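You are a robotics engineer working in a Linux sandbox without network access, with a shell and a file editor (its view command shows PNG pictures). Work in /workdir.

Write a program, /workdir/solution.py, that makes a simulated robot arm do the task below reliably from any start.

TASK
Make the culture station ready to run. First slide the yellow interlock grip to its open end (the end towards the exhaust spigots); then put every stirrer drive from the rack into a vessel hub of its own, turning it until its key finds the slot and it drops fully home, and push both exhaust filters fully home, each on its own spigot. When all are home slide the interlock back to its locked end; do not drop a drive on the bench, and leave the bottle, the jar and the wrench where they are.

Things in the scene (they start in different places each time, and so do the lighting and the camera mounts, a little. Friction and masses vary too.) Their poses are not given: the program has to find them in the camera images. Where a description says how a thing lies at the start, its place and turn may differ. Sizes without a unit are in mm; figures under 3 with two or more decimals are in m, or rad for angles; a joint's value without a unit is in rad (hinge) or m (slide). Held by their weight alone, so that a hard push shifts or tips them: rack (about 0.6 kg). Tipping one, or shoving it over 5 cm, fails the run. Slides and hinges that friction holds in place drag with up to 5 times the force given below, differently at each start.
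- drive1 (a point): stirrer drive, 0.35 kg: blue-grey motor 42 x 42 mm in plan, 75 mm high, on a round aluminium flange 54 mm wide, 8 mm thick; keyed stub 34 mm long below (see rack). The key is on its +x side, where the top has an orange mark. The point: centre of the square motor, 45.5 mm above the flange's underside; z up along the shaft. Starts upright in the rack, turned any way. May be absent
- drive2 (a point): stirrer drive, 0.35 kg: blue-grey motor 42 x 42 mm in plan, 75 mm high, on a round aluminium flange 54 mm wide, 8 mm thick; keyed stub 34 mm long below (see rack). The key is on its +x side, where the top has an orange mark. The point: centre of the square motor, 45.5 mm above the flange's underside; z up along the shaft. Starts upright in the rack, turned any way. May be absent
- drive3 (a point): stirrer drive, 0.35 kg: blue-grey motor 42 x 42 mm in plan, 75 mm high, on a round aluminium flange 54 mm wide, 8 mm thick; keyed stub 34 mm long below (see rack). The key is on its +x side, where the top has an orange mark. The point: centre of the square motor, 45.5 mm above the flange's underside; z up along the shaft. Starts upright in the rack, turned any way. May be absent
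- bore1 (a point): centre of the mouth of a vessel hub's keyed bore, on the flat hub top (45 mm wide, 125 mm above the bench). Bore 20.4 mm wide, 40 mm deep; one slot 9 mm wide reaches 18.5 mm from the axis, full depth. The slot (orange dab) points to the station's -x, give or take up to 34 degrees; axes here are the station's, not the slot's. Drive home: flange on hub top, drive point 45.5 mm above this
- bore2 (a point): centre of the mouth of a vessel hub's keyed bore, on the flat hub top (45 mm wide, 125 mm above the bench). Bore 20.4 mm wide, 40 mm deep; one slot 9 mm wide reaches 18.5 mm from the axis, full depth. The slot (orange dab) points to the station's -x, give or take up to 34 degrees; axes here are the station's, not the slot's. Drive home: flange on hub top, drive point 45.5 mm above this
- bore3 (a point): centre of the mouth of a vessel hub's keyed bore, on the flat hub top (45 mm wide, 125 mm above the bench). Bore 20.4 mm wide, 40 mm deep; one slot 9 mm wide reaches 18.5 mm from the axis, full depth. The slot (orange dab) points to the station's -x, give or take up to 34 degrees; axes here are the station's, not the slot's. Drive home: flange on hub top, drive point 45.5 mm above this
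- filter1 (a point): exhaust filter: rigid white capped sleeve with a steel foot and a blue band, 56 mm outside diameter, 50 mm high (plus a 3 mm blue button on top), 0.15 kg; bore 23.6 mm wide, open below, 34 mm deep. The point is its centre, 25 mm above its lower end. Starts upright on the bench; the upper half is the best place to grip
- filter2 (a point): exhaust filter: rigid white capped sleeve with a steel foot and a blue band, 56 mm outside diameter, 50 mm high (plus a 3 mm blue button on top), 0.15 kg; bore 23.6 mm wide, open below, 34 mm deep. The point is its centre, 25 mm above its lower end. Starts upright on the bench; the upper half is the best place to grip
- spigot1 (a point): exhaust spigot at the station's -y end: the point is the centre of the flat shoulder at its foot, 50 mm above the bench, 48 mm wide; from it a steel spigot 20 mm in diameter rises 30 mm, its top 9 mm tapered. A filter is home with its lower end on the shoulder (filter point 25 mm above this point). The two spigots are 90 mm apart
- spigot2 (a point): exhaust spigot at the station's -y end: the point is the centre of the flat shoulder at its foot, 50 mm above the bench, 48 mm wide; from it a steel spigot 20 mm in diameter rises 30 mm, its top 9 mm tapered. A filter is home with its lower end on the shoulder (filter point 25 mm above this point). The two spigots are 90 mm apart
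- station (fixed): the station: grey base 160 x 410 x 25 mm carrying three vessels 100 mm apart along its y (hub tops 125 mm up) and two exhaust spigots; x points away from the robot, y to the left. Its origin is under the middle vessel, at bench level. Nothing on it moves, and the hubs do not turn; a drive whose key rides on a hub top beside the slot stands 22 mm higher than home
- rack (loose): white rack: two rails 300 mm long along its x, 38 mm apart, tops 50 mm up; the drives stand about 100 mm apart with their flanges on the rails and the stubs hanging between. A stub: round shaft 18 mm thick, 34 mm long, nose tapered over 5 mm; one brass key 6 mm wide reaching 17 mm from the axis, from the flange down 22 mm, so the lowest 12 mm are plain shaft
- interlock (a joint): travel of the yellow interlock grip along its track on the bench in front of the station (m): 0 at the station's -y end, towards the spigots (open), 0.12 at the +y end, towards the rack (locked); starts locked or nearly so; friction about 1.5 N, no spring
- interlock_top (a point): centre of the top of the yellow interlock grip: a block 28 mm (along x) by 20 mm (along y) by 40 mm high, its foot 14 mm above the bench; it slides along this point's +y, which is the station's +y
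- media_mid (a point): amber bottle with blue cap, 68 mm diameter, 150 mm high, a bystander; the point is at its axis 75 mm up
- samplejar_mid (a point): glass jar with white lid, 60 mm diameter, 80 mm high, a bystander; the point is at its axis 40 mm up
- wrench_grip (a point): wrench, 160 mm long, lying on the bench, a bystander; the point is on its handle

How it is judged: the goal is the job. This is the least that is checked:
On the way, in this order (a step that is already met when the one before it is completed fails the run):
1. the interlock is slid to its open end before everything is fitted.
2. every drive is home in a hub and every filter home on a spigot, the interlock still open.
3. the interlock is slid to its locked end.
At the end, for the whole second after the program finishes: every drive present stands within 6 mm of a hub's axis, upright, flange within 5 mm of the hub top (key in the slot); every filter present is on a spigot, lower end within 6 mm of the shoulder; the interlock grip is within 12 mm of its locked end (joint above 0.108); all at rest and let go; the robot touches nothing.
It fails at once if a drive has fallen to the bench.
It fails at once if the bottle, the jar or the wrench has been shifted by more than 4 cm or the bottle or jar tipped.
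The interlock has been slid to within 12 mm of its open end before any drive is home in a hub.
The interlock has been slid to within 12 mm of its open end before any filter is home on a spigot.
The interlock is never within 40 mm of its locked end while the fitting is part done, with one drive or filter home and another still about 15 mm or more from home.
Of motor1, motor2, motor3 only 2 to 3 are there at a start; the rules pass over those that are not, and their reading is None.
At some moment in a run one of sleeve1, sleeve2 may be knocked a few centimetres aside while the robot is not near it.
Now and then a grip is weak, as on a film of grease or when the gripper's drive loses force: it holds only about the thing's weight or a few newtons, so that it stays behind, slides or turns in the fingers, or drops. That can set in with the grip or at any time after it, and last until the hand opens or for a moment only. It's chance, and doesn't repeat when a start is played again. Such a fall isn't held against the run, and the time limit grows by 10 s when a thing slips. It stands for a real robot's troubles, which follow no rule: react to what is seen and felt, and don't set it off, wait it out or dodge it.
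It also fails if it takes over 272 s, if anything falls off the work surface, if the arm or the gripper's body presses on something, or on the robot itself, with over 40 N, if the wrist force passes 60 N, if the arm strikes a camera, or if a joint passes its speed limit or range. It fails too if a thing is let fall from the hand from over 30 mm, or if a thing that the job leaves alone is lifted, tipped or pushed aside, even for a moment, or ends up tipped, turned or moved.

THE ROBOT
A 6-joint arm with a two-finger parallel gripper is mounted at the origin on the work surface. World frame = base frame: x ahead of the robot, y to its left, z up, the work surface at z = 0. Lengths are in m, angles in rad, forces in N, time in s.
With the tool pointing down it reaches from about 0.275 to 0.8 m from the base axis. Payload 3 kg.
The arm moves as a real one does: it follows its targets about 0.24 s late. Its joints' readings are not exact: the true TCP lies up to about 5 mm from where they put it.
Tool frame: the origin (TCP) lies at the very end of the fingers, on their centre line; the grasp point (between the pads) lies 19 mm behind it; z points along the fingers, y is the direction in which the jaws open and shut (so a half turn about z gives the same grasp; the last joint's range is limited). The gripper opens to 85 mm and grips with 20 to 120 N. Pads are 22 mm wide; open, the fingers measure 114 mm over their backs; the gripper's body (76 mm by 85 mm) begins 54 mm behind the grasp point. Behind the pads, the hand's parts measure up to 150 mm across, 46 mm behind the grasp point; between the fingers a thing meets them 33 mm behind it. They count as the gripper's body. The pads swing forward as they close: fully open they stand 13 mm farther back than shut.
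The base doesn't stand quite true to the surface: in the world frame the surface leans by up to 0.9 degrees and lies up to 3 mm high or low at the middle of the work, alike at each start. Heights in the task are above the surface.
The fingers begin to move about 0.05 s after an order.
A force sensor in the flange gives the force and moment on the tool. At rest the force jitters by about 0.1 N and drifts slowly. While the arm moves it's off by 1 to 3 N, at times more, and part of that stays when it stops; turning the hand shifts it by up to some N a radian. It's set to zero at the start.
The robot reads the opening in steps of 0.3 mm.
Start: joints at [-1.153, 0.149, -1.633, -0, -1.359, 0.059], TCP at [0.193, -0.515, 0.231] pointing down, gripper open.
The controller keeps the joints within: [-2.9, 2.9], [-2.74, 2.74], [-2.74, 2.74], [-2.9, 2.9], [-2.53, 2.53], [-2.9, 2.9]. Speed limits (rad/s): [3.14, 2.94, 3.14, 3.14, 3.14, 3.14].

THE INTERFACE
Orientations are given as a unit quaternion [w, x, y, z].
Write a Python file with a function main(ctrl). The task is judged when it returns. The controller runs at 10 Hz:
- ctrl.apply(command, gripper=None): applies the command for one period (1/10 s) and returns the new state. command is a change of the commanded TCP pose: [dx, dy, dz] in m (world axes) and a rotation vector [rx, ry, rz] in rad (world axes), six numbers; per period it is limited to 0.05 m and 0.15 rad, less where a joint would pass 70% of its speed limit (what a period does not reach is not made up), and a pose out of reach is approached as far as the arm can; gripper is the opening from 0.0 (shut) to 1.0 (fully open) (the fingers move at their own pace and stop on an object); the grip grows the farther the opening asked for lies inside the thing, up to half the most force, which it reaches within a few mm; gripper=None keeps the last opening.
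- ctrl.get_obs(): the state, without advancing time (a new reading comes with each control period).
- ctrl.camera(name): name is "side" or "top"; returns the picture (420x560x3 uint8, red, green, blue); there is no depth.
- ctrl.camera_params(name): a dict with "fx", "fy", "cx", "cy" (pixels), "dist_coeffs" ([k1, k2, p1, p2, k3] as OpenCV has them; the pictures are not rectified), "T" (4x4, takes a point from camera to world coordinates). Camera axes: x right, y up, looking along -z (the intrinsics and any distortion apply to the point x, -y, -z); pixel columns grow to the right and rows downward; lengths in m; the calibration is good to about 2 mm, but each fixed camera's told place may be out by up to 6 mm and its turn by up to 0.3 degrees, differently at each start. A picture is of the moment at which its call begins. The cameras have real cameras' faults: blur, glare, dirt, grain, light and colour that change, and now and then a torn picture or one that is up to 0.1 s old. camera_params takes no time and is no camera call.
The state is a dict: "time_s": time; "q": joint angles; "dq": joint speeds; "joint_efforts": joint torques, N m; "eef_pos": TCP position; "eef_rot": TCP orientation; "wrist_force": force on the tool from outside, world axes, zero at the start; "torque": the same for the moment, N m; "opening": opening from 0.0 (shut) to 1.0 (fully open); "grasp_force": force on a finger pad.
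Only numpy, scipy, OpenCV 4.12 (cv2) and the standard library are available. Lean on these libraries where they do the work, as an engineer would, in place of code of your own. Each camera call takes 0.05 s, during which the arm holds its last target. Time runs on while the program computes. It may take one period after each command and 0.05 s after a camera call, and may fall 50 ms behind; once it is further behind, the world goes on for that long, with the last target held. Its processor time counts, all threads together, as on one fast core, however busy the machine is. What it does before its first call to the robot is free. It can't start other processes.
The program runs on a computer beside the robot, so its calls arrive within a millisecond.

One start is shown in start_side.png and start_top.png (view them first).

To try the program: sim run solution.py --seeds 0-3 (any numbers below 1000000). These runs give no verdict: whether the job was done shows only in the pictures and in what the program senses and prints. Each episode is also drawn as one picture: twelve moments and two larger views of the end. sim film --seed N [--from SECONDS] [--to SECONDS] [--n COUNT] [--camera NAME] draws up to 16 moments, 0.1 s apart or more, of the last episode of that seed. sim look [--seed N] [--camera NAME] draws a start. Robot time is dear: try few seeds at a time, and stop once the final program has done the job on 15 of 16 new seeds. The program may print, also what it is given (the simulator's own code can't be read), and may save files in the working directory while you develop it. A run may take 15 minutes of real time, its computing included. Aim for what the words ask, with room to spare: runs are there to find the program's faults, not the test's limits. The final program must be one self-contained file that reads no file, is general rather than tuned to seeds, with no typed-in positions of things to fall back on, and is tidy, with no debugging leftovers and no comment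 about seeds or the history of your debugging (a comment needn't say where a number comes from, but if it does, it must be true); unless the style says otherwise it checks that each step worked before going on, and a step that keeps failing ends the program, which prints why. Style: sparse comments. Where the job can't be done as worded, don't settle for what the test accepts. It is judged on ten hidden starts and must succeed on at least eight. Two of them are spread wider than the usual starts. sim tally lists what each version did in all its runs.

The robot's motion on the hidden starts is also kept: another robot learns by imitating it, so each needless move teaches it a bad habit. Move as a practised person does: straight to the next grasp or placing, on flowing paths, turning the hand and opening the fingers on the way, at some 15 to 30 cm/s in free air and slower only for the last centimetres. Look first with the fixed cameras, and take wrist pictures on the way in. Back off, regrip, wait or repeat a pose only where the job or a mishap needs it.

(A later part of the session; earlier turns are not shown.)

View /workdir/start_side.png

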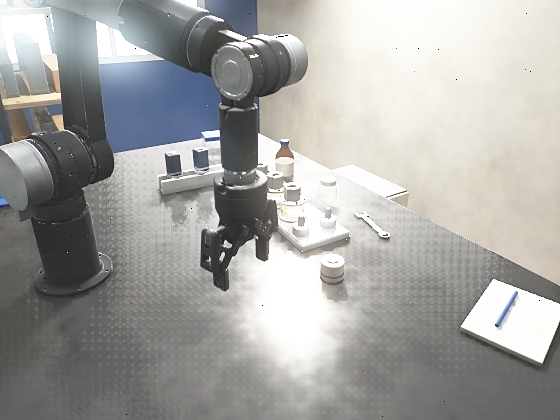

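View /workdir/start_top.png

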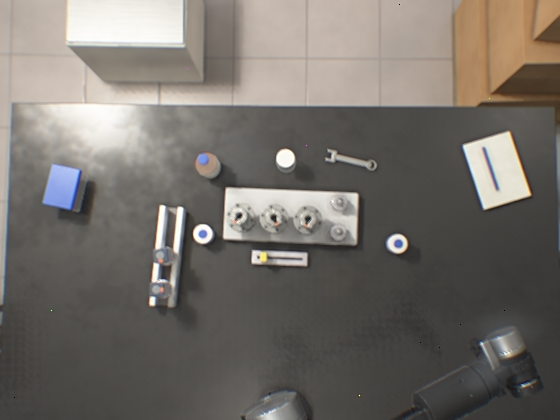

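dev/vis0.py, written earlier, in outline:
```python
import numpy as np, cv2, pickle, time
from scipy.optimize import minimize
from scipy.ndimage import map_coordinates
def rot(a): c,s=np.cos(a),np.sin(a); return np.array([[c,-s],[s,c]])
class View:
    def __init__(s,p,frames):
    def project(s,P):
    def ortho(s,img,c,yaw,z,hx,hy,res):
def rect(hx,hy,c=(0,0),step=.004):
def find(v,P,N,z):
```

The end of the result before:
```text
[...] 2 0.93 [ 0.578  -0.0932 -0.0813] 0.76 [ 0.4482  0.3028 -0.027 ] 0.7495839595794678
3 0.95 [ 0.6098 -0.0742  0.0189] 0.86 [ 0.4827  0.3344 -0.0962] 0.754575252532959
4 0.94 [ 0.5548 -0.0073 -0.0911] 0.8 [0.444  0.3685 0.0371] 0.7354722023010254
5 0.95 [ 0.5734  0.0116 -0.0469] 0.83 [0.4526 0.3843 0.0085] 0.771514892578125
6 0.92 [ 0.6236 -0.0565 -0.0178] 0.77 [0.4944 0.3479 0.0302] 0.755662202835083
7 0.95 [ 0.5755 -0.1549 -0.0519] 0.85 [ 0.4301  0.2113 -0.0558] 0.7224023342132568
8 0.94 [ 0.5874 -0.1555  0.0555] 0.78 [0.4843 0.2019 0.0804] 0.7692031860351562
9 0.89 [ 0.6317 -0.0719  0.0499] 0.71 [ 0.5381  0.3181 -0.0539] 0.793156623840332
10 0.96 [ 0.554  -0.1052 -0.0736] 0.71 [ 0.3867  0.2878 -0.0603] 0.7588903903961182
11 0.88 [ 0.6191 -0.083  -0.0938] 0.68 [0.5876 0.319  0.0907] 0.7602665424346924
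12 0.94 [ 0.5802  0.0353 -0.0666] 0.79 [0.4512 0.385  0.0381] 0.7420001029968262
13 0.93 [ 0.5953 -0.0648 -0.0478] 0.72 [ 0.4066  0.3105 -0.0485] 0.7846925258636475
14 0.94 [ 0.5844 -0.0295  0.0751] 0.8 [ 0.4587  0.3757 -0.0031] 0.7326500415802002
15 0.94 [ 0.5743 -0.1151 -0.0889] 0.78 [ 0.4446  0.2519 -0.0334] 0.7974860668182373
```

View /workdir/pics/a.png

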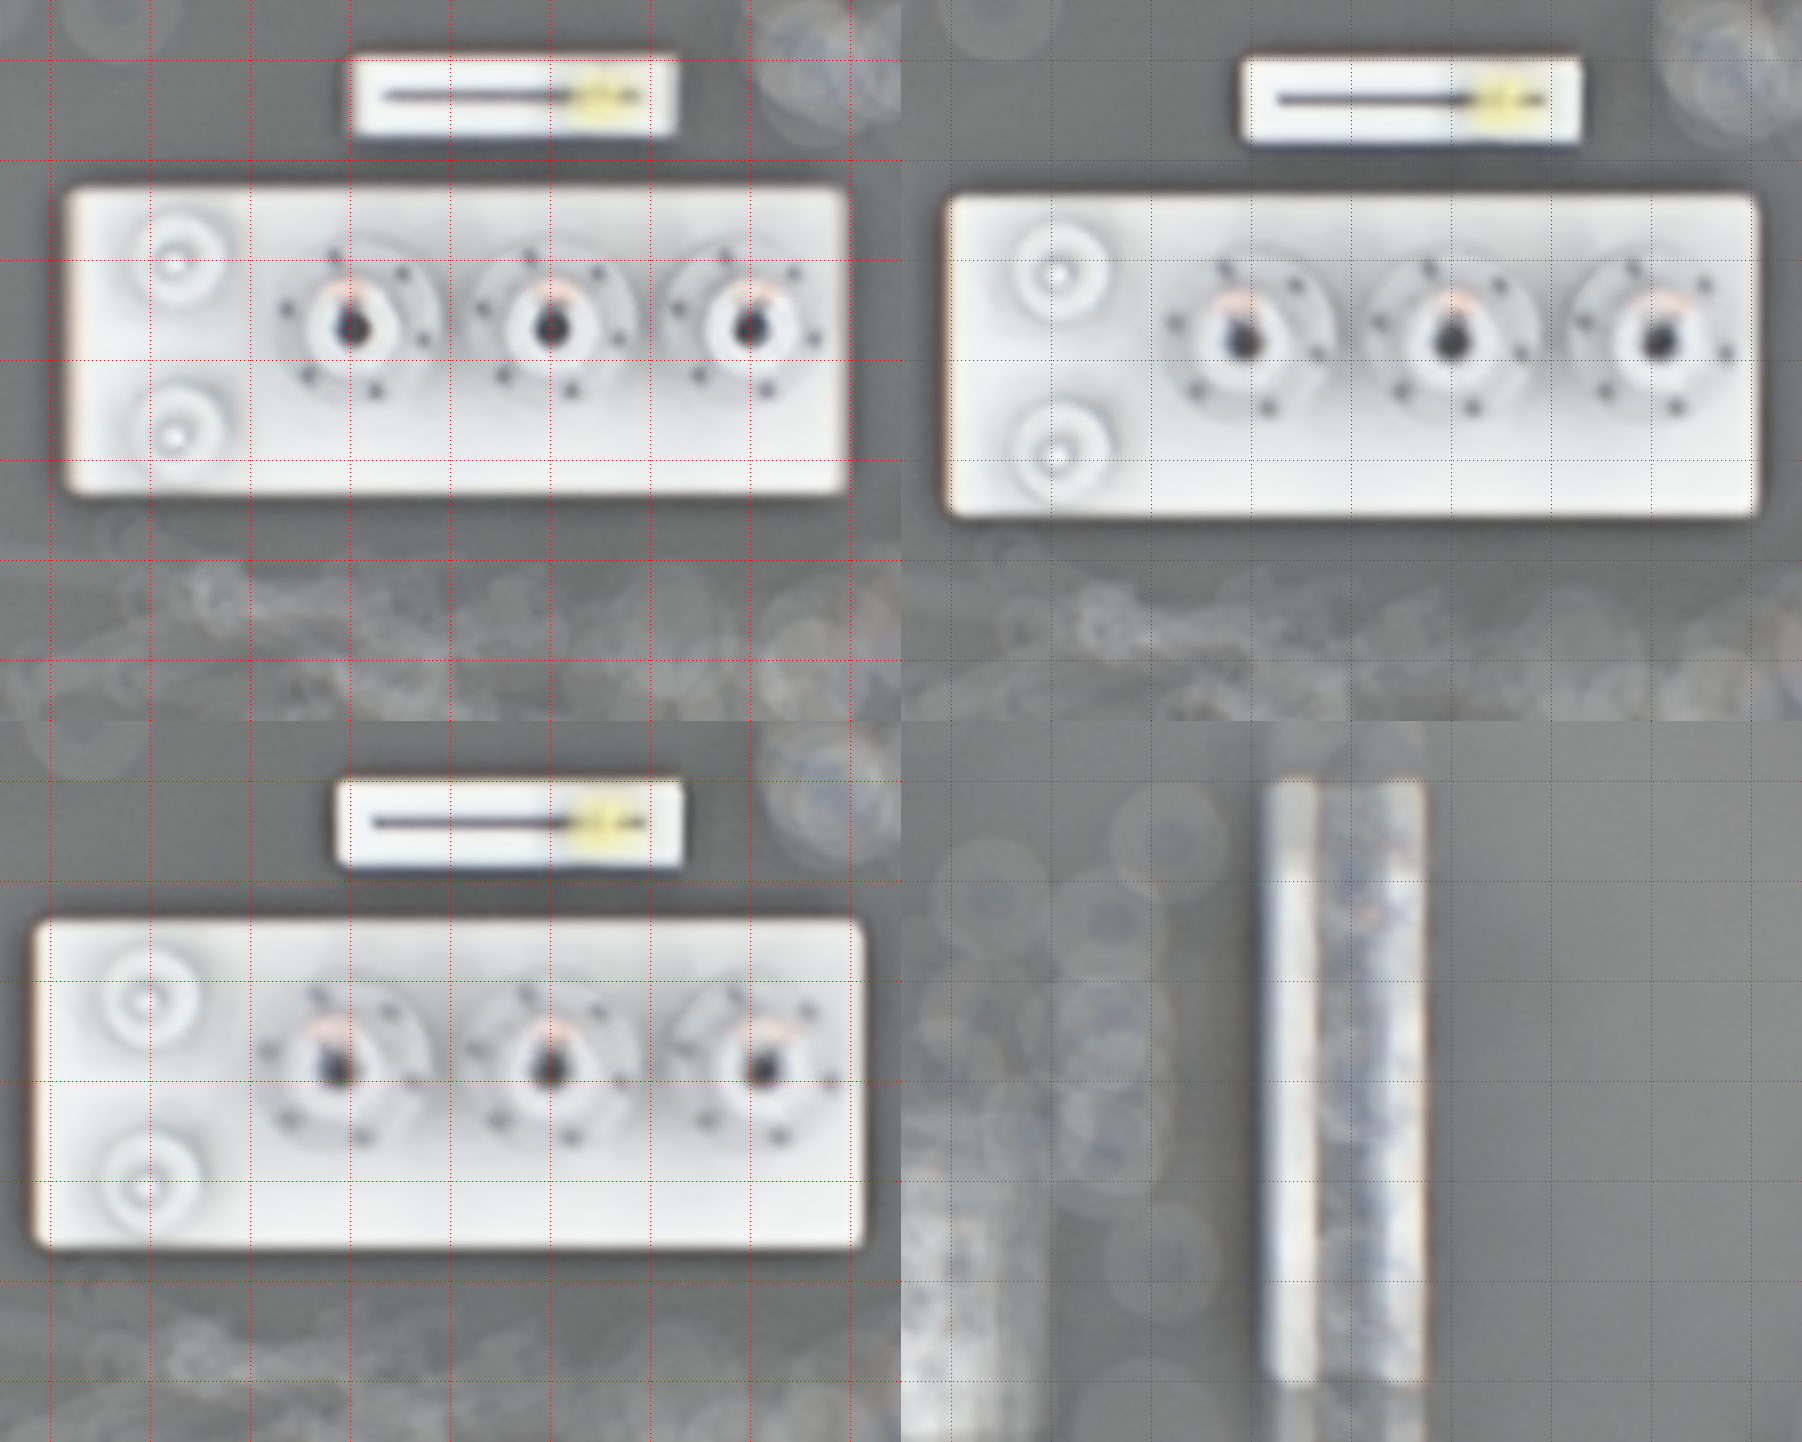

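```bash
cd /workdir; sed '/^if __name__/,$d' dev/vis0.py > dev/exp1.py; cat >> dev/exp1.py <<'E'
from scipy.spatial.transform import Rotation as Ro
def main(ctrl):
    P=ctrl.camera_params('top');v=View(P,[ctrl.camera('top') for i in range(6)])
    sc,q=find(v,*rect(.08,.205),.025)
    o=ctrl.get_obs();print(o['time_s']);L=[]
    def yaw(o):
        R=Ro.from_quat(o['eef_rot'],scalar_first=True).as_matrix();return np.arctan2(R[1,0],R[0,0])
    cur=np.r_[o['eef_pos'],yaw(o)]
    def step(t,g=None,tag=''):
        d=t-cur;o=ctrl.apply([*d[:3],0,0,d[3]],g);cur[:]=t
        L.append((tag,cur.copy(),g,o));return o
    def go(t,g=None,v=.25,tag='go'):
        a=cur.copy();t=np.array(t);n=int(max(np.linalg.norm((t-a)[:3])/v*15,abs(t[3]-a[3])/.08,3))+1
        for i in range(1,n+1):
            s=i/n;step(a+(t-a)*s*s*(3-2*s),g,tag)
        for i in range(7):o=step(t,g,tag)
        return o
    def probe(d,f,tag,n=80):
        f0=ctrl.get_obs()['wrist_force']
        for i in range(n):
            o=step(cur+np.r_[d,0],None,tag)
            if -(o['wrist_force']-f0)@d/np.linalg.norm(d)>f:break
        for i in range(5):o=step(cur.copy(),None,tag)
        print(tag,cur.round(4),o['eef_pos'].round(4),(o['wrist_force']-f0).round(1))
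    W=lambda x,y:q[:2]+rot(q[2])@(x,y)
    for p in[(.3,-.45),(.62,-.46),(.3,0.),(.3,.48),(.6,.49)]:
        go([*p,.2,0],0);go([*p,.018,0]);probe(np.array([0,0,-.0006]),3,'bench');go([*p,.2,0])
    go([*W(-.13,.085),.2,q[2]],.7);go([*W(-.13,.085),.03,q[2]])
    for g in np.arange(.7,.1,-.02):step(cur.copy(),g,'close')
    go([*W(-.13,-.015),.03,q[2]],tag='slide',v=.12)
    probe(np.r_[rot(q[2])@(0,-.001),0],12,'stop')
    go(cur+(0,.003,0,0),.7,tag='open')
    go(cur+(0,0,0,1.5708),.7,tag='turn')
    f0=ctrl.get_obs()['wrist_force']
    for g in np.arange(.7,.25,-.02):
        o=step(cur.copy(),g,'closex')
        if np.linalg.norm(o['wrist_force']-f0)>20:break
    go(cur+(0,0,0,0),1,tag='open')
    go(cur+(0,0,.15,-1.5708))
    # filter
    c=np.array([.5,-.35]);im=v.ortho(v.rgb,c,0,.053,.15,.2,.001);b=cv2.GaussianBlur(im[...,2]-im[...,0],(0,0),6)
    f=c+np.array(np.unravel_index(b.argmax(),b.shape))*.001-(.15,.2)
    go([*f,.15,-1.5708]);go([*f,.022,-1.5708])
    for g in np.arange(1,.55,-.02):step(cur.copy(),g,'closef')
    go(cur+(0,0,.1,0),tag='lift');go(cur-(0,0,.095,0),tag='lift');probe(np.array([0,0,-.001]),6,'set');go(cur.copy(),1,tag='open')
    pickle.dump(L,open('/workdir/data/e_%d.pkl'%(q[0]*1e4),'wb'))
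E
time sim run dev/exp1.py --seeds 2-3; ls data pics
cat > dev/show.py <<'E'
import pickle,sys,numpy as np
np.set_printoptions(suppress=True,linewidth=200)
L=pickle.load(open(sys.argv[1],'rb'))
f=lambda a,n=1:' '.join('%6.*f'%(n,x) for x in a)
for i,(tag,c,g,o) in enumerate(L):
    if tag in sys.argv[2:] or 40<i<100: print('%5.1f %-6s'%(o['time_s'],tag),f(c[:3]*1e3),'|',f((o['eef_pos']-c[:3])*1e3),'|',f(o['wrist_force']),'|',f(o['torque'],2),'|',g and round(g*85,1),'%.1f %.1f'%(o['opening']*85,o['grasp_force']))
E
python3 dev/show.py data/e_5*.pkl close slide stop closex closef open set
```

```text
seed 2: stopped at 28.70 s: the force at the wrist passed 60 N (28.7 s, 0.18 s of it while the program computed)
  peaks (forces smoothed over 0.04 s; joint_speed as a share of its limit): {'wrist_N': 60.38, 'joint_speed': 0.28}
  printed:
    0.4833
    bench [ 0.3    -0.45    0.0024  0.    ] [ 0.3001 -0.4503  0.0044] [-4.   3.  21.4]
    bench [ 0.62  -0.46   0.003  0.   ] [ 0.6206 -0.4597  0.0052] [-3.4  1.6  7.5]
seed 3: stopped at 28.72 s: the force at the wrist passed 60 N (28.72 s, 0.16 s of it while the program computed)
  peaks (forces smoothed over 0.04 s; joint_speed as a share of its limit): {'wrist_N': 60.05, 'joint_speed': 0.28}
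  printed:
    0.4583
    bench [ 0.3    -0.45    0.0024  0.    ] [ 0.3002 -0.4503  0.0043] [-2.4  3.3 21.2]
    bench [ 0.62  -0.46   0.003  0.   ] [ 0.6206 -0.4597  0.0052] [-3.1  1.1  6.6]
seed 2 drawn, picture: /workdir/pics/film_18_2.png
seed 3 drawn, picture: /workdir/pics/film_18_3.png
2 run
data:
mean.pkl
start0.pkl
start1.pkl
start10.pkl
start11.pkl
start12.pkl
start13.pkl
start14.pkl
start15.pkl
start2.pkl
start3.pkl
start4.pkl
start5.pkl
start6.pkl
start7.pkl
start8.pkl
start9.pkl

pics:
a.png
b.png
film_18_2.png
film_18_3.png
tops0.png
tops1.png
z.png

real	0m59.915s
user	0m0.080s
sys	0m0.009s
Traceback (most recent call last):
  File "/workdir/dev/show.py", line 3, in <module>
    L=pickle.load(open(sys.argv[1],'rb'))
                  ~~~~^^^^^^^^^^^^^^^^^^
FileNotFoundError: [Errno 2] No such file or directory: 'data/e_5*.pkl'
```

```bash
cd /workdir; python3 - <<'E'
s=open('dev/exp1.py').read()
s=s.replace("for p in[(.3,-.45),(.62,-.46),(.3,0.),(.3,.48),(.6,.49)]","for p in[(.34,-.1),(.3,.48),(.6,.49)]")
s=s.replace("go([*p,.018,0]);probe(np.array([0,0,-.0006]),3,'bench')","go([*p,.006,0]);probe(np.array([0,0,-.0002]),2,'bench')")
s=s.replace("L.append((tag,cur.copy(),g,o));return o","L.append((tag,cur.copy(),g,o));pickle.dump(L[-1],F);F.flush();return o").replace(";L=[]",";L=[];F=open('/workdir/data/e.pkl','wb')")
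s=s.replace("    pickle.dump(L,open('/workdir/data/e_%d.pkl'%(q[0]*1e4),'wb'))\n","")
s=s.replace("(0,-.001),0],12","(0,-.0006),0],10").replace("[0,0,-.001]),6","[0,0,-.0003]),4")
open('dev/exp1.py','w').write(s)
s=open('dev/show.py').read()
s=s.replace("L=pickle.load(open(sys.argv[1],'rb'))","F=open(sys.argv[1],'rb');L=[]\nwhile F.peek(1):L.append(pickle.load(F))").replace("40<i<100","i<75")
open('dev/show.py','w').write(s)
E
time sim run dev/exp1.py --seeds 3; python3 dev/show.py data/e.pkl close slide stop closex closef open set | cut -c1-150 | tr -s ' '
```

```text
seed 3: stopped at 53.33 s: the force at the wrist passed 60 N (53.33 s, 0.18 s of it while the program computed)
  peaks (forces smoothed over 0.04 s; joint_speed as a share of its limit): {'wrist_N': 60.04, 'joint_speed': 0.21}
  printed:
    0.4833
    bench [ 0.34   -0.1    -0.0006  0.    ] [ 0.3401 -0.1002  0.0004] [-2.8  0.6 13.3]
    bench [ 0.3     0.48   -0.0072  0.    ] [ 0.3001  0.4797 -0.0061] [-0.9 -0.5  7.6]
    bench [ 0.6     0.49   -0.0068  0.    ] [ 0.6     0.4898 -0.0056] [-0.2 -0.2  6.2]
seed 3 drawn, picture: /workdir/pics/film_19_3.png
1 run
 0.6 go 193.6 -513.1 230.6 | -0.5 -1.6 0.1 | -0.2 -0.1 0.1 | -0.01 -0.01 0.00 | 0 79.4 0.0
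 0.7 go 195.4 -508.2 230.2 | -2.3 -6.5 0.5 | 0.0 -0.0 0.1 | -0.01 0.01 0.00 | 0 66.0 0.0
 0.8 go 198.1 -500.5 229.7 | -5.2 -13.3 0.8 | -0.5 -0.3 -0.9 | -0.02 0.01 -0.00 | 0 51.3 0.0
 0.9 go 201.8 -490.1 228.9 | -7.9 -18.5 0.9 | -0.2 -0.7 -1.0 | -0.03 0.01 -0.01 | 0 36.0 0.0
 1.0 go 206.3 -477.3 227.9 | -9.6 -23.7 1.5 | -0.1 -0.6 -0.8 | -0.02 0.02 0.01 | 0 20.1 0.0
 1.1 go 211.6 -462.4 226.8 | -10.7 -28.9 2.5 | -0.6 -1.2 -1.6 | -0.03 0.03 -0.01 | 0 4.6 0.0
 1.2 go 217.6 -445.6 225.6 | -11.9 -33.6 3.1 | -0.6 -1.5 -0.9 | -0.03 0.02 -0.02 | 0 0.0 0.0
 1.3 go 224.1 -427.1 224.2 | -13.1 -37.8 3.6 | 0.0 -0.9 -1.0 | -0.02 0.01 0.00 | 0 0.0 0.0
 1.4 go 231.1 -407.2 222.7 | -14.3 -41.5 3.8 | -0.6 -1.2 0.2 | -0.03 0.01 -0.01 | 0 0.0 0.0
 1.5 go 238.6 -386.2 221.2 | -15.4 -44.7 4.1 | 0.5 -0.7 -1.6 | -0.02 0.00 -0.01 | 0 0.0 0.0
 1.6 go 246.3 -364.3 219.6 | -16.3 -47.5 4.4 | -1.6 -0.8 0.3 | -0.01 0.01 0.01 | 0 0.0 0.0
 1.7 go 254.3 -341.8 217.9 | -16.9 -49.5 4.6 | 0.6 -0.4 0.0 | 0.00 0.01 -0.02 | 0 0.0 0.0
 1.8 go 262.4 -318.9 216.2 | -17.4 -51.0 4.7 | -0.5 -0.3 -1.0 | 0.00 0.02 -0.01 | 0 0.0 0.0
 1.9 go 270.6 -295.8 214.5 | -17.5 -52.1 4.8 | -1.2 -1.4 -2.4 | -0.01 0.01 -0.02 | 0 0.0 0.0
 2.0 go 278.7 -272.9 212.8 | -17.2 -52.9 4.9 | -0.0 -0.4 -0.8 | 0.01 0.01 -0.01 | 0 0.0 0.0
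 2.1 go 286.7 -250.4 211.1 | -16.6 -53.1 4.9 | -1.8 0.1 -0.2 | 0.00 0.01 0.00 | 0 0.0 0.0
 2.2 go 294.5 -228.5 209.5 | -15.8 -52.8 4.8 | -0.9 -0.2 -1.2 | 0.01 0.03 -0.01 | 0 0.0 0.0
 2.3 go 301.9 -207.5 208.0 | -14.7 -51.7 4.8 | -0.4 -0.2 -0.3 | -0.01 0.01 -0.03 | 0 0.0 0.0
 2.4 go 308.9 -187.7 206.5 | -14.1 -49.5 4.6 | -1.5 0.3 0.6 | -0.00 0.02 0.00 | 0 0.0 0.0
 2.5 go 315.5 -169.2 205.1 | -13.2 -46.9 4.4 | -1.6 -1.2 -1.2 | -0.00 0.03 -0.02 | 0 0.0 0.0
 2.6 go 321.5 -152.3 203.9 | -12.1 -43.6 4.1 | -0.7 -0.3 -2.0 | 0.02 0.02 -0.00 | 0 0.0 0.0
 2.7 go 326.7 -137.4 202.8 | -10.8 -39.8 3.8 | -1.0 -0.4 -1.7 | 0.02 0.02 -0.01 | 0 0.0 0.0
 2.8 go 331.3 -124.6 201.8 | -9.5 -35.3 3.5 | -1.2 -1.3 -0.6 | 0.02 0.01 -0.01 | 0 0.0 0.0
 2.9 go 335.0 -114.2 201.1 | -8.2 -30.1 3.2 | -1.5 -1.0 -0.8 | -0.00 0.01 -0.00 | 0 0.0 0.0
 3.0 go 337.7 -106.5 200.5 | -6.8 -24.3 2.7 | -1.1 -0.5 -0.9 | 0.01 0.02 -0.01 | 0 0.0 0.0
 3.1 go 339.4 -101.7 200.1 | -5.2 -18.0 2.3 | -2.5 -0.1 -1.4 | 0.01 0.02 -0.00 | 0 0.0 0.0
 3.2 go 340.0 -100.0 200.0 | -3.2 -11.1 2.0 | -1.5 0.1 -0.9 | 0.03 0.02 -0.02 | 0 0.0 0.0
 3.3 go 340.0 -100.0 200.0 | -1.4 -5.5 2.0 | -1.0 -0.1 -0.7 | 0.01 0.00 0.00 | 0 0.0 0.0
 3.4 go 340.0 -100.0 200.0 | -0.5 -2.5 2.0 | -2.0 -0.5 -1.0 | 0.01 0.03 -0.01 | 0 0.0 0.0
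 3.5 go 340.0 -100.0 200.0 | -0.1 -1.3 2.0 | -1.2 -0.5 -0.6 | 0.00 0.02 -0.01 | 0 0.0 0.0
 3.6 go 340.0 -100.0 200.0 | 0.1 -0.7 2.0 | -1.8 -0.4 -0.8 | 0.00 0.03 -0.01 | 0 0.0 0.0
 3.7 go 340.0 -100.0 200.0 | 0.1 -0.5 1.9 | -1.5 -0.8 -0.6 | -0.00 0.03 0.00 | 0 0.0 0.0
 3.8 go 340.0 -100.0 200.0 | -0.0 -0.4 1.2 | -1.7 -0.4 -0.4 | 0.00 0.02 -0.01 | 0 0.0 0.0
 3.9 go 340.0 -100.0 200.0 | -0.1 -0.3 0.8 | -1.6 -0.0 -0.7 | -0.01 0.03 -0.01 | 0 0.0 0.0
 4.0 go 340.0 -100.0 196.2 | -0.2 -0.2 4.4 | -1.8 -0.0 -0.6 | 0.02 0.02 -0.01 | None 0.0 0.0
 4.1 go 340.0 -100.0 185.6 | 0.1 -0.3 14.2 | -2.2 0.1 0.4 | -0.01 0.03 -0.01 | None 0.0 0.0
 4.2 go 340.0 -100.0 169.7 | 0.5 -0.4 25.4 | -0.9 0.2 -0.7 | 0.00 0.01 -0.00 | None 0.0 0.0
 4.3 go 340.0 -100.0 149.7 | 0.6 -0.3 35.7 | -1.4 -0.1 0.4 | -0.01 0.02 -0.02 | None 0.0 0.0
 4.4 go 340.0 -100.0 127.0 | 0.6 -0.4 44.0 | -2.2 -0.8 0.0 | -0.02 0.04 -0.01 | None 0.0 0.0
 4.5 go 340.0 -100.0 103.0 | 0.8 -0.4 49.9 | -1.3 0.5 0.6 | -0.00 0.00 -0.01 | None 0.0 0.0
 4.6 go 340.0 -100.0 79.0 | 1.0 -0.4 53.0 | -1.1 -0.1 0.8 | -0.00 0.02 -0.00 | None 0.0 0.0
 4.7 go 340.0 -100.0 56.3 | 1.1 -0.4 53.1 | -1.2 -0.5 -0.3 | -0.00 0.03 -0.01 | None 0.0 0.0
 4.8 go 340.0 -100.0 36.3 | 1.1 -0.4 50.1 | -1.4 -1.0 -0.2 | -0.02 0.02 0.00 | None 0.0 0.0
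 4.9 go 340.0 -100.0 20.4 | 0.9 -0.4 43.9 | -1.5 0.6 -0.8 | -0.01 -0.00 -0.00 | None 0.0 0.0
 5.0 go 340.0 -100.0 9.8 | 0.5 -0.3 34.7 | -1.9 0.0 -1.5 | -0.00 0.04 -0.01 | None 0.0 0.0
 5.1 go 340.0 -100.0 6.0 | -0.0 -0.2 22.2 | -0.8 -0.8 -0.6 | -0.01 0.01 -0.01 | None 0.0 0.0
 5.2 go 340.0 -100.0 6.0 | -0.6 -0.1 10.8 | -1.5 -0.3 -1.4 | 0.01 0.02 -0.00 | None 0.0 0.0
 5.3 go 340.0 -100.0 6.0 | -0.7 -0.1 4.9 | -1.2 -0.0 -1.4 | -0.00 0.02 -0.00 | None 0.0 0.0
 5.4 go 340.0 -100.0 6.0 | -0.1 -0.2 2.6 | -1.0 -0.5 -0.4 | 0.00 0.02 0.00 | None 0.0 0.0
 5.5 go 340.0 -100.0 6.0 | 0.3 -0.3 1.8 | -1.2 -0.5 -0.1 | 0.01 0.01 0.00 | None 0.0 0.0
 5.6 go 340.0 -100.0 6.0 | 0.3 -0.3 1.3 | -1.0 -0.1 -0.4 | 0.00 0.00 -0.01 | None 0.0 0.0
 5.7 go 340.0 -100.0 6.0 | 0.3 -0.3 1.0 | -1.0 -0.2 -0.4 | 0.01 0.01 -0.00 | None 0.0 0.0
 5.8 go 340.0 -100.0 6.0 | 0.2 -0.3 0.8 | -0.6 -0.3 -0.3 | 0.00 0.00 -0.01 | None 0.0 0.0
 5.9 bench 340.0 -100.0 5.8 | 0.2 -0.2 0.9 | -0.7 0.1 -0.5 | -0.01 0.02 -0.02 | None 0.0 0.0
 6.0 bench 340.0 -100.0 5.6 | 0.2 -0.3 1.0 | -0.8 0.0 -0.1 | -0.01 0.01 -0.00 | None 0.0 0.0
 6.1 bench 340.0 -100.0 5.4 | 0.2 -0.3 1.0 | -1.0 0.1 -0.6 | -0.00 0.03 0.02 | None 0.0 0.0
 6.2 bench 340.0 -100.0 5.2 | 0.1 -0.2 1.0 | -0.7 0.2 -0.1 | 0.00 0.01 -0.00 | None 0.0 0.0
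 6.3 bench 340.0 -100.0 5.0 | 0.1 -0.2 1.0 | -0.7 0.1 -0.1 | -0.00 0.01 -0.00 | None 0.0 0.0
 6.4 bench 340.0 -100.0 4.8 | 0.1 -0.2 1.0 | -0.7 0.1 -0.1 | -0.00 0.01 0.00 | None 0.0 0.0
 6.5 bench 340.0 -100.0 4.6 | 0.1 -0.2 1.0 | -1.0 0.2 0.2 | -0.01 0.02 -0.01 | None 0.0 0.0
 6.6 bench 340.0 -100.0 4.4 | 0.1 -0.2 1.0 | -1.0 0.4 0.2 | 0.01 0.01 -0.00 | None 0.0 0.0
 6.7 bench 340.0 -100.0 4.2 | 0.1 -0.2 1.0 | -1.2 0.5 0.4 | 0.01 0.02 -0.00 | None 0.0 0.0
 6.8 bench 340.0 -100.0 4.0 | 0.1 -0.3 1.0 | -1.0 0.2 0.4 | 0.01 0.01 0.00 | None 0.0 0.0
 6.9 bench 340.0 -100.0 3.8 | 0.1 -0.2 1.0 | -1.2 0.3 0.2 | -0.00 0.00 0.00 | None 0.0 0.0
 7.0 bench 340.0 -100.0 3.6 | 0.1 -0.2 1.0 | -1.3 0.4 0.2 | 0.01 0.01 0.00 | None 0.0 0.0
 7.1 bench 340.0 -100.0 3.4 | 0.1 -0.2 1.0 | -1.4 -0.0 0.2 | -0.01 0.02 -0.01 | None 0.0 0.0
 7.2 bench 340.0 -100.0 3.2 | 0.1 -0.2 1.0 | -1.3 0.1 0.1 | -0.00 0.02 -0.01 | None 0.0 0.0
 7.3 bench 340.0 -100.0 3.0 | 0.1 -0.2 1.0 | -1.2 -0.4 0.2 | 0.00 0.03 0.01 | None 0.0 0.0
 7.4 bench 340.0 -100.0 2.8 | 0.1 -0.2 1.0 | -1.6 -0.1 0.0 | -0.01 0.03 -0.01 | None 0.0 0.0
 7.5 bench 340.0 -100.0 2.6 | 0.1 -0.2 1.1 | -1.7 -0.3 -0.3 | -0.00 0.01 -0.01 | None 0.0 0.0
 7.6 bench 340.0 -100.0 2.4 | 0.1 -0.2 1.0 | -1.3 -0.5 -0.2 | -0.01 0.02 -0.00 | None 0.0 0.0
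 7.7 bench 340.0 -100.0 2.2 | 0.1 -0.2 1.0 | -1.5 0.0 0.2 | -0.00 0.01 0.01 | None 0.0 0.0
 7.8 bench 340.0 -100.0 2.0 | 0.1 -0.2 1.1 | -1.3 -0.3 -0.3 | 0.00 0.02 -0.01 | None 0.0 0.0
 7.9 bench 340.0 -100.0 1.8 | 0.1 -0.2 1.0 | -1.2 -0.3 0.0 | 0.00 0.03 -0.01 | None 0.0 0.0
 8.0 bench 340.0 -100.0 1.6 | 0.1 -0.2 1.1 | -1.4 -0.1 -0.3 | -0.01 0.01 0.00 | None 0.0 0.0
 45.8 close 478.3 8.3 30.0 | 0.2 -0.5 0.8 | -1.3 0.4 -0.7 | 0.00 0.02 0.00 | 59.5 59.4 0.0
 45.9 close 478.3 8.3 30.0 | 0.2 -0.5 0.7 | -1.3 0.4 -0.3 | 0.02 0.03 0.00 | 57.8 57.9 0.0
 46.0 close 478.3 8.3 30.0 | 0.2 -0.5 0.6 | -1.1 0.5 -0.7 | 0.01 0.02 0.01 | 56.1 56.1 0.0
 46.1 close 478.3 8.3 30.0 | 0.2 -0.5 0.7 | -1.5 0.2 -0.5 | 0.00 0.03 0.00 | 54.4 54.6 0.0
 46.2 close 478.3 8.3 30.0 | 0.2 -0.5 0.7 | -1.5 0.6 -0.7 | -0.00 0.03 0.01 | 52.7 52.8 0.0
 46.3 close 478.3 8.3 30.0 | 0.1 -0.5 0.6 | -1.3 0.4 -0.7 | 0.01 0.02 -0.00 | 51.0 51.0 0.0
 46.4 close 478.3 8.3 30.0 | 0.1 -0.5 0.6 | -1.4 0.5 -0.7 | 0.00 0.02 -0.01 | 49.3 49.2 0.0
 46.5 close 478.3 8.3 30.0 | 0.2 -0.5 0.6 | -1.3 0.4 -0.9 | -0.01 0.02 -0.01 | 47.6 47.7 0.0
 46.6 close 478.3 8.3 30.0 | 0.2 -0.5 0.7 | -1.4 -0.0 -0.6 | 0.01 0.03 -0.01 | 45.9 45.9 0.0
 46.7 close 478.3 8.3 30.0 | 0.2 -0.5 0.7 | -1.3 0.3 -0.7 | 0.01 0.02 -0.01 | 44.2 44.2 0.0
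 46.8 close 478.3 8.3 30.0 | 0.1 -0.5 0.6 | -1.3 0.3 -0.5 | 0.00 0.03 0.00 | 42.5 42.6 0.0
 46.9 close 478.3 8.3 30.0 | 0.2 -0.5 0.6 | -1.4 0.2 -0.5 | -0.00 0.01 -0.01 | 40.8 40.9 0.0
 47.0 close 478.3 8.3 30.0 | 0.2 -0.5 0.6 | -1.3 -1.5 1.0 | -0.36 -0.00 -0.01 | 39.1 39.1 0.9
 47.1 close 478.3 8.3 30.0 | 0.2 -0.6 0.7 | -1.1 -1.8 1.7 | -0.38 0.01 -0.01 | 37.4 37.6 1.0
 47.2 close 478.3 8.3 30.0 | 0.2 -0.5 0.7 | -1.1 -1.9 1.3 | -0.39 -0.01 -0.01 | 35.7 35.8 1.0
 47.3 close 478.3 8.3 30.0 | 0.2 -0.5 0.7 | -1.3 -1.8 1.3 | -0.40 0.01 -0.02 | 34.0 34.0 1.0
 47.4 close 478.3 8.3 30.0 | 0.2 -0.5 0.7 | -1.3 -1.8 1.4 | -0.39 -0.01 -0.00 | 32.3 32.5 1.0
 47.5 close 478.3 8.3 30.0 | 0.2 -0.6 0.7 | -1.2 -1.8 1.5 | -0.38 0.01 0.00 | 30.6 30.7 1.0
 47.6 close 478.3 8.3 30.0 | 0.2 -0.5 0.6 | -1.4 -1.5 1.2 | -0.39 -0.01 -0.02 | 28.9 28.9 1.0
 47.7 close 478.3 8.3 30.0 | 0.2 -0.5 0.7 | -1.2 -2.0 1.4 | -0.38 -0.01 -0.01 | 27.2 27.2 1.0
 47.8 close 478.3 8.3 30.0 | 0.2 -0.5 0.7 | -1.2 -2.0 1.4 | -0.37 -0.00 -0.01 | 25.5 25.6 1.0
 47.9 close 478.3 8.3 30.0 | 0.2 -0.5 0.7 | -1.2 -1.7 1.1 | -0.38 -0.01 -0.02 | 23.8 23.9 1.0
 48.0 close 478.3 8.3 30.0 | 0.2 -0.5 0.6 | -1.1 -1.8 1.1 | -0.37 -0.01 -0.02 | 22.1 22.1 1.0
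 48.1 close 478.3 8.3 30.0 | 0.2 -0.5 0.7 | -0.9 -1.7 1.2 | -0.38 -0.02 0.00 | 20.4 20.6 1.0
 48.2 close 478.3 8.3 30.0 | 0.3 -0.5 0.7 | -3.1 -1.5 10.0 | -0.52 0.38 -0.13 | 18.7 19.3 31.7
 48.3 close 478.3 8.3 30.0 | 0.2 -0.5 0.8 | -4.9 -1.7 17.0 | -0.51 0.69 -0.13 | 17.0 18.8 60.4
 48.4 close 478.3 8.3 30.0 | 0.3 -0.5 0.8 | -4.6 -1.3 17.5 | -0.52 0.69 -0.14 | 15.3 18.8 60.5
 48.5 close 478.3 8.3 30.0 | 0.2 -0.5 0.8 | -4.6 -1.6 17.5 | -0.52 0.68 -0.14 | 13.6 18.8 60.5
 48.6 close 478.3 8.3 30.0 | 0.2 -0.5 0.8 | -4.6 -1.3 17.5 | -0.52 0.68 -0.13 | 11.9 18.8 60.5
 48.7 close 478.3 8.3 30.0 | 0.2 -0.5 0.8 | -4.6 -1.5 17.3 | -0.52 0.69 -0.12 | 10.2 18.8 60.5
 48.8 slide 478.3 6.7 30.0 | 0.2 1.1 0.8 | -4.7 -1.5 17.5 | -0.51 0.69 -0.14 | None 18.8 60.5
 48.9 slide 478.4 2.0 30.0 | 0.1 5.4 0.8 | -5.3 2.8 18.0 | 0.25 0.74 -0.13 | None 18.8 60.6
 49.0 slide 478.5 -5.2 30.0 | 0.0 10.6 0.8 | -5.0 2.0 19.9 | 0.26 0.82 -0.14 | None 18.8 60.8
 49.1 slide 478.7 -14.2 30.0 | -0.1 15.6 0.8 | -6.4 2.6 22.4 | 0.26 0.93 -0.18 | None 18.8 61.2
 49.2 slide 478.9 -24.6 30.0 | -0.3 19.8 0.8 | -5.1 2.1 26.5 | 0.29 0.73 -0.17 | None 18.8 61.7
 49.3 slide 479.1 -35.9 30.0 | -0.5 23.0 0.9 | -0.8 3.0 29.6 | 0.32 -0.14 -0.18 | None 18.8 62.0
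 49.4 slide 479.3 -47.4 30.0 | -0.6 24.9 1.1 | 1.2 3.3 29.7 | 0.31 -0.35 -0.16 | None 18.8 62.2
 49.5 slide 479.6 -58.6 30.0 | -0.6 25.6 1.1 | -4.0 3.5 35.3 | 0.31 0.59 -0.16 | None 18.8 62.9
 49.6 slide 479.8 -69.1 30.0 | -0.6 25.0 1.2 | -10.1 2.7 44.3 | 0.31 1.91 -0.17 | None 18.8 64.1
 49.7 slide 479.9 -78.1 30.0 | -0.6 23.1 1.3 | -12.4 2.9 46.4 | 0.29 2.14 -0.14 | None 18.8 64.5
 49.8 slide 480.1 -85.3 30.0 | -0.6 19.9 1.4 | -13.6 2.0 47.9 | 0.28 2.38 -0.13 | None 18.8 64.7
 49.9 slide 480.2 -90.0 30.0 | -0.7 15.5 1.5 | -14.0 1.7 49.8 | 0.27 2.47 -0.12 | None 18.8 64.9
 50.0 slide 480.2 -91.6 30.0 | -0.7 9.8 1.5 | -14.2 2.1 49.8 | 0.26 2.55 -0.12 | None 18.8 65.0
 50.1 slide 480.2 -91.6 30.0 | -0.6 4.6 1.6 | -14.7 1.9 51.5 | 0.24 2.59 -0.10 | None 18.8 65.1
 50.2 slide 480.2 -91.6 30.0 | -0.5 1.7 1.6 | -14.1 2.7 51.2 | 0.22 2.59 -0.09 | None 18.8 65.2
 50.3 slide 480.2 -91.6 30.0 | -0.5 0.4 1.7 | -14.4 2.3 51.3 | 0.23 2.57 -0.08 | None 18.8 65.2
 50.4 slide 480.2 -91.6 30.0 | -0.6 -0.3 1.6 | -14.1 2.6 51.1 | 0.24 2.57 -0.10 | None 18.8 65.2
 50.5 slide 480.2 -91.6 30.0 | -0.5 -0.5 1.7 | -14.2 2.3 51.4 | 0.23 2.56 -0.10 | None 18.8 65.2
 50.6 slide 480.2 -91.6 30.0 | -0.5 -0.6 1.7 | -14.1 2.5 51.3 | 0.23 2.56 -0.10 | None 18.8 65.2
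 50.7 slide 480.2 -91.6 30.0 | -0.5 -0.6 1.7 | -14.0 2.6 51.3 | 0.25 2.58 -0.11 | None 18.8 65.2
 50.8 stop 480.2 -92.2 30.0 | -0.5 -0.1 1.7 | -14.0 2.4 51.4 | 0.23 2.56 -0.12 | None 18.8 65.2
 50.9 stop 480.2 -92.8 30.0 | -0.6 0.3 1.7 | -14.3 2.6 51.0 | 0.23 2.57 -0.12 | None 18.8 65.2
 51.0 stop 480.2 -93.4 30.0 | -0.6 0.6 1.7 | -14.3 2.3 51.3 | 0.23 2.57 -0.12 | None 18.8 65.2
 51.1 stop 480.2 -94.0 30.0 | -0.6 0.7 1.7 | -14.2 2.5 51.8 | 0.24 2.59 -0.11 | None 18.8 65.2
 51.2 stop 480.2 -94.6 30.0 | -0.6 0.8 1.7 | -14.2 2.6 51.8 | 0.23 2.59 -0.11 | None 18.8 65.2
 51.3 stop 480.3 -95.2 30.0 | -0.6 0.7 1.7 | -14.1 2.5 51.3 | 0.24 2.60 -0.12 | None 18.8 65.2
 51.4 stop 480.3 -95.8 30.0 | -0.6 0.7 1.7 | -14.3 2.6 51.4 | 0.24 2.62 -0.12 | None 18.8 65.2
 51.5 stop 480.3 -96.4 30.0 | -0.6 0.8 1.7 | -14.7 2.8 51.6 | 0.24 2.62 -0.09 | None 18.8 65.2
 51.6 stop 480.3 -97.0 30.0 | -0.6 0.7 1.7 | -14.4 3.0 51.6 | 0.23 2.65 -0.11 | None 18.8 65.2
 51.7 stop 480.3 -97.6 30.0 | -0.6 0.8 1.7 | -14.9 2.2 51.5 | 0.24 2.65 -0.12 | None 18.8 65.2
 51.8 stop 480.3 -98.2 30.0 | -0.6 0.7 1.7 | -14.7 2.7 51.8 | 0.24 2.66 -0.12 | None 18.8 65.2
 51.9 stop 480.3 -98.8 30.0 | -0.6 0.7 1.8 | -14.8 2.3 52.2 | 0.24 2.67 -0.11 | None 18.8 65.2
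 52.0 stop 480.3 -99.4 30.0 | -0.6 0.8 1.7 | -15.0 2.7 52.1 | 0.24 2.67 -0.11 | None 18.8 65.2
 52.1 stop 480.3 -100.0 30.0 | -0.6 0.7 1.8 | -14.8 2.4 52.1 | 0.23 2.68 -0.11 | None 18.8 65.2
 52.2 stop 480.4 -100.6 30.0 | -0.6 0.7 1.8 | -14.9 2.8 52.6 | 0.25 2.70 -0.11 | None 18.8 65.2
 52.3 stop 480.4 -101.2 30.0 | -0.6 0.7 1.8 | -14.7 2.9 52.2 | 0.24 2.71 -0.11 | None 18.8 65.2
 52.4 stop 480.4 -101.8 30.0 | -0.6 0.8 1.7 | -15.2 2.7 52.6 | 0.24 2.70 -0.11 | None 18.8 65.3
 52.5 stop 480.4 -102.4 30.0 | -0.7 0.7 1.8 | -15.2 2.5 52.7 | 0.24 2.73 -0.11 | None 18.8 65.3
 52.6 stop 480.4 -103.0 30.0 | -0.6 0.7 1.8 | -15.4 3.2 53.2 | 0.23 2.74 -0.11 | None 18.8 65.3
 52.7 stop 480.4 -103.6 30.0 | -0.6 0.7 1.8 | -15.6 2.5 53.2 | 0.22 2.72 -0.11 | None 18.8 65.3
 52.8 stop 480.4 -104.2 30.0 | -0.6 0.7 1.8 | -15.3 2.0 53.0 | 0.23 2.74 -0.12 | None 18.8 65.3
 52.9 stop 480.4 -104.8 30.0 | -0.7 0.7 1.8 | -15.5 2.1 53.3 | 0.23 2.76 -0.12 | None 18.8 65.3
 53.0 stop 480.5 -105.4 30.0 | -0.7 0.8 1.8 | -15.1 2.1 53.4 | 0.23 2.76 -0.11 | None 18.8 65.3
 53.1 stop 480.5 -106.0 30.0 | -0.7 1.0 1.8 | -15.1 8.7 53.8 | 1.52 2.67 -0.12 | None 18.8 65.6
 53.2 stop 480.5 -106.6 30.0 | -0.7 1.5 1.8 | -15.3 12.4 54.3 | 2.26 2.70 -0.15 | None 18.8 65.7
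 53.3 stop 480.5 -107.2 30.0 | -0.7 2.0 1.8 | -14.9 16.7 55.0 | 3.12 2.66 -0.16 | None 18.8 65.8

real	1m46.698s
user	0m0.062s
sys	0m0.012s
```

```bash
cd /workdir; cat > dev/v2.py <<'E'
from vis0 import *
rows=[]
for s in (0,2,3,5,6,9,11,13,15):
    p,im=pickle.load(open(f'data/start{s}.pkl','rb'));v=View(p['top'],im['top'])
    # chromatic scale
    out=[]
    for ch in(0,2):
        hp=lambda a:cv2.GaussianBlur(a,(0,0),1)-cv2.GaussianBlur(a,(0,0),3)
        W=np.eye(2,3,dtype='f4');cv2.findTransformECC(hp(v.raw[...,1].copy()),hp(v.raw[...,ch].copy()),W,cv2.MOTION_AFFINE)
        out+=[W[0,0]-1,W[1,1]-1,*(W@(280,210,1)-(280,210))]
    print(s,np.round(out,4))
    sc,q=find(v,*rect(.08,.205),.025)
    a=rect(.15,.009,(0,.028));b=rect(.15,.009,(0,-.028))
    sr,r=find(v,np.r_[a[0],b[0]],np.r_[a[1],b[1]],.05)
    T=[v.ortho(v.rgb,r[:2]+rot(r[2])@(x,0),r[2],.133,.05,.05,.0005) for x in(-.1,0,.1)]
    T+=[v.ortho(v.rgb,q[:2]+rot(q[2])@(-.015,y),q[2],.125,.05,.05,.0005) for y in(-.05,.05,.15)]
    T+=[v.ortho(v.rgb,q[:2]+rot(q[2])@(-.13,.09),q[2],.054,.05,.05,.0005)]
    T=[((t-t.min())/(t.max()-t.min()))**.7*255 for t in T]
    for t in T:t[100,::20]=t[::20,100]=(0,255,0)
    rows.append(np.hstack(T))
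cv2.imwrite('pics/a.png',np.vstack(rows)[...,::-1].astype('u1'))
E
python3 dev/v2.py
```

View /workdir/pics/a.png

```text
0 [ 0.0028  0.0026 -0.0085 -0.0016 -0.0031 -0.0028  0.0136  0.0106]
2 [ 0.0028  0.0026 -0.0122 -0.0014 -0.0031 -0.0027  0.0256  0.0036]
3 [ 0.0029  0.0026 -0.0101  0.0058 -0.0032 -0.0031  0.0171 -0.0116]
5 [ 0.0027  0.0027 -0.0336 -0.0131 -0.003  -0.0025  0.0366 -0.0067]
6 [ 0.0026  0.0027 -0.0185 -0.0144 -0.0029 -0.0028 -0.0048  0.0094]
9 [ 0.0027  0.0024 -0.0404 -0.0138 -0.003  -0.0026  0.0221 -0.0013]
11 [ 0.0026  0.0024 -0.04    0.0235 -0.0026 -0.0022 -0.0237 -0.0727]
13 [ 0.0028  0.0023 -0.0132  0.0035 -0.0031 -0.0026  0.0158 -0.    ]
15 [ 0.0028  0.0025 -0.0211  0.0078 -0.0031 -0.0027  0.0206  0.0017]
```

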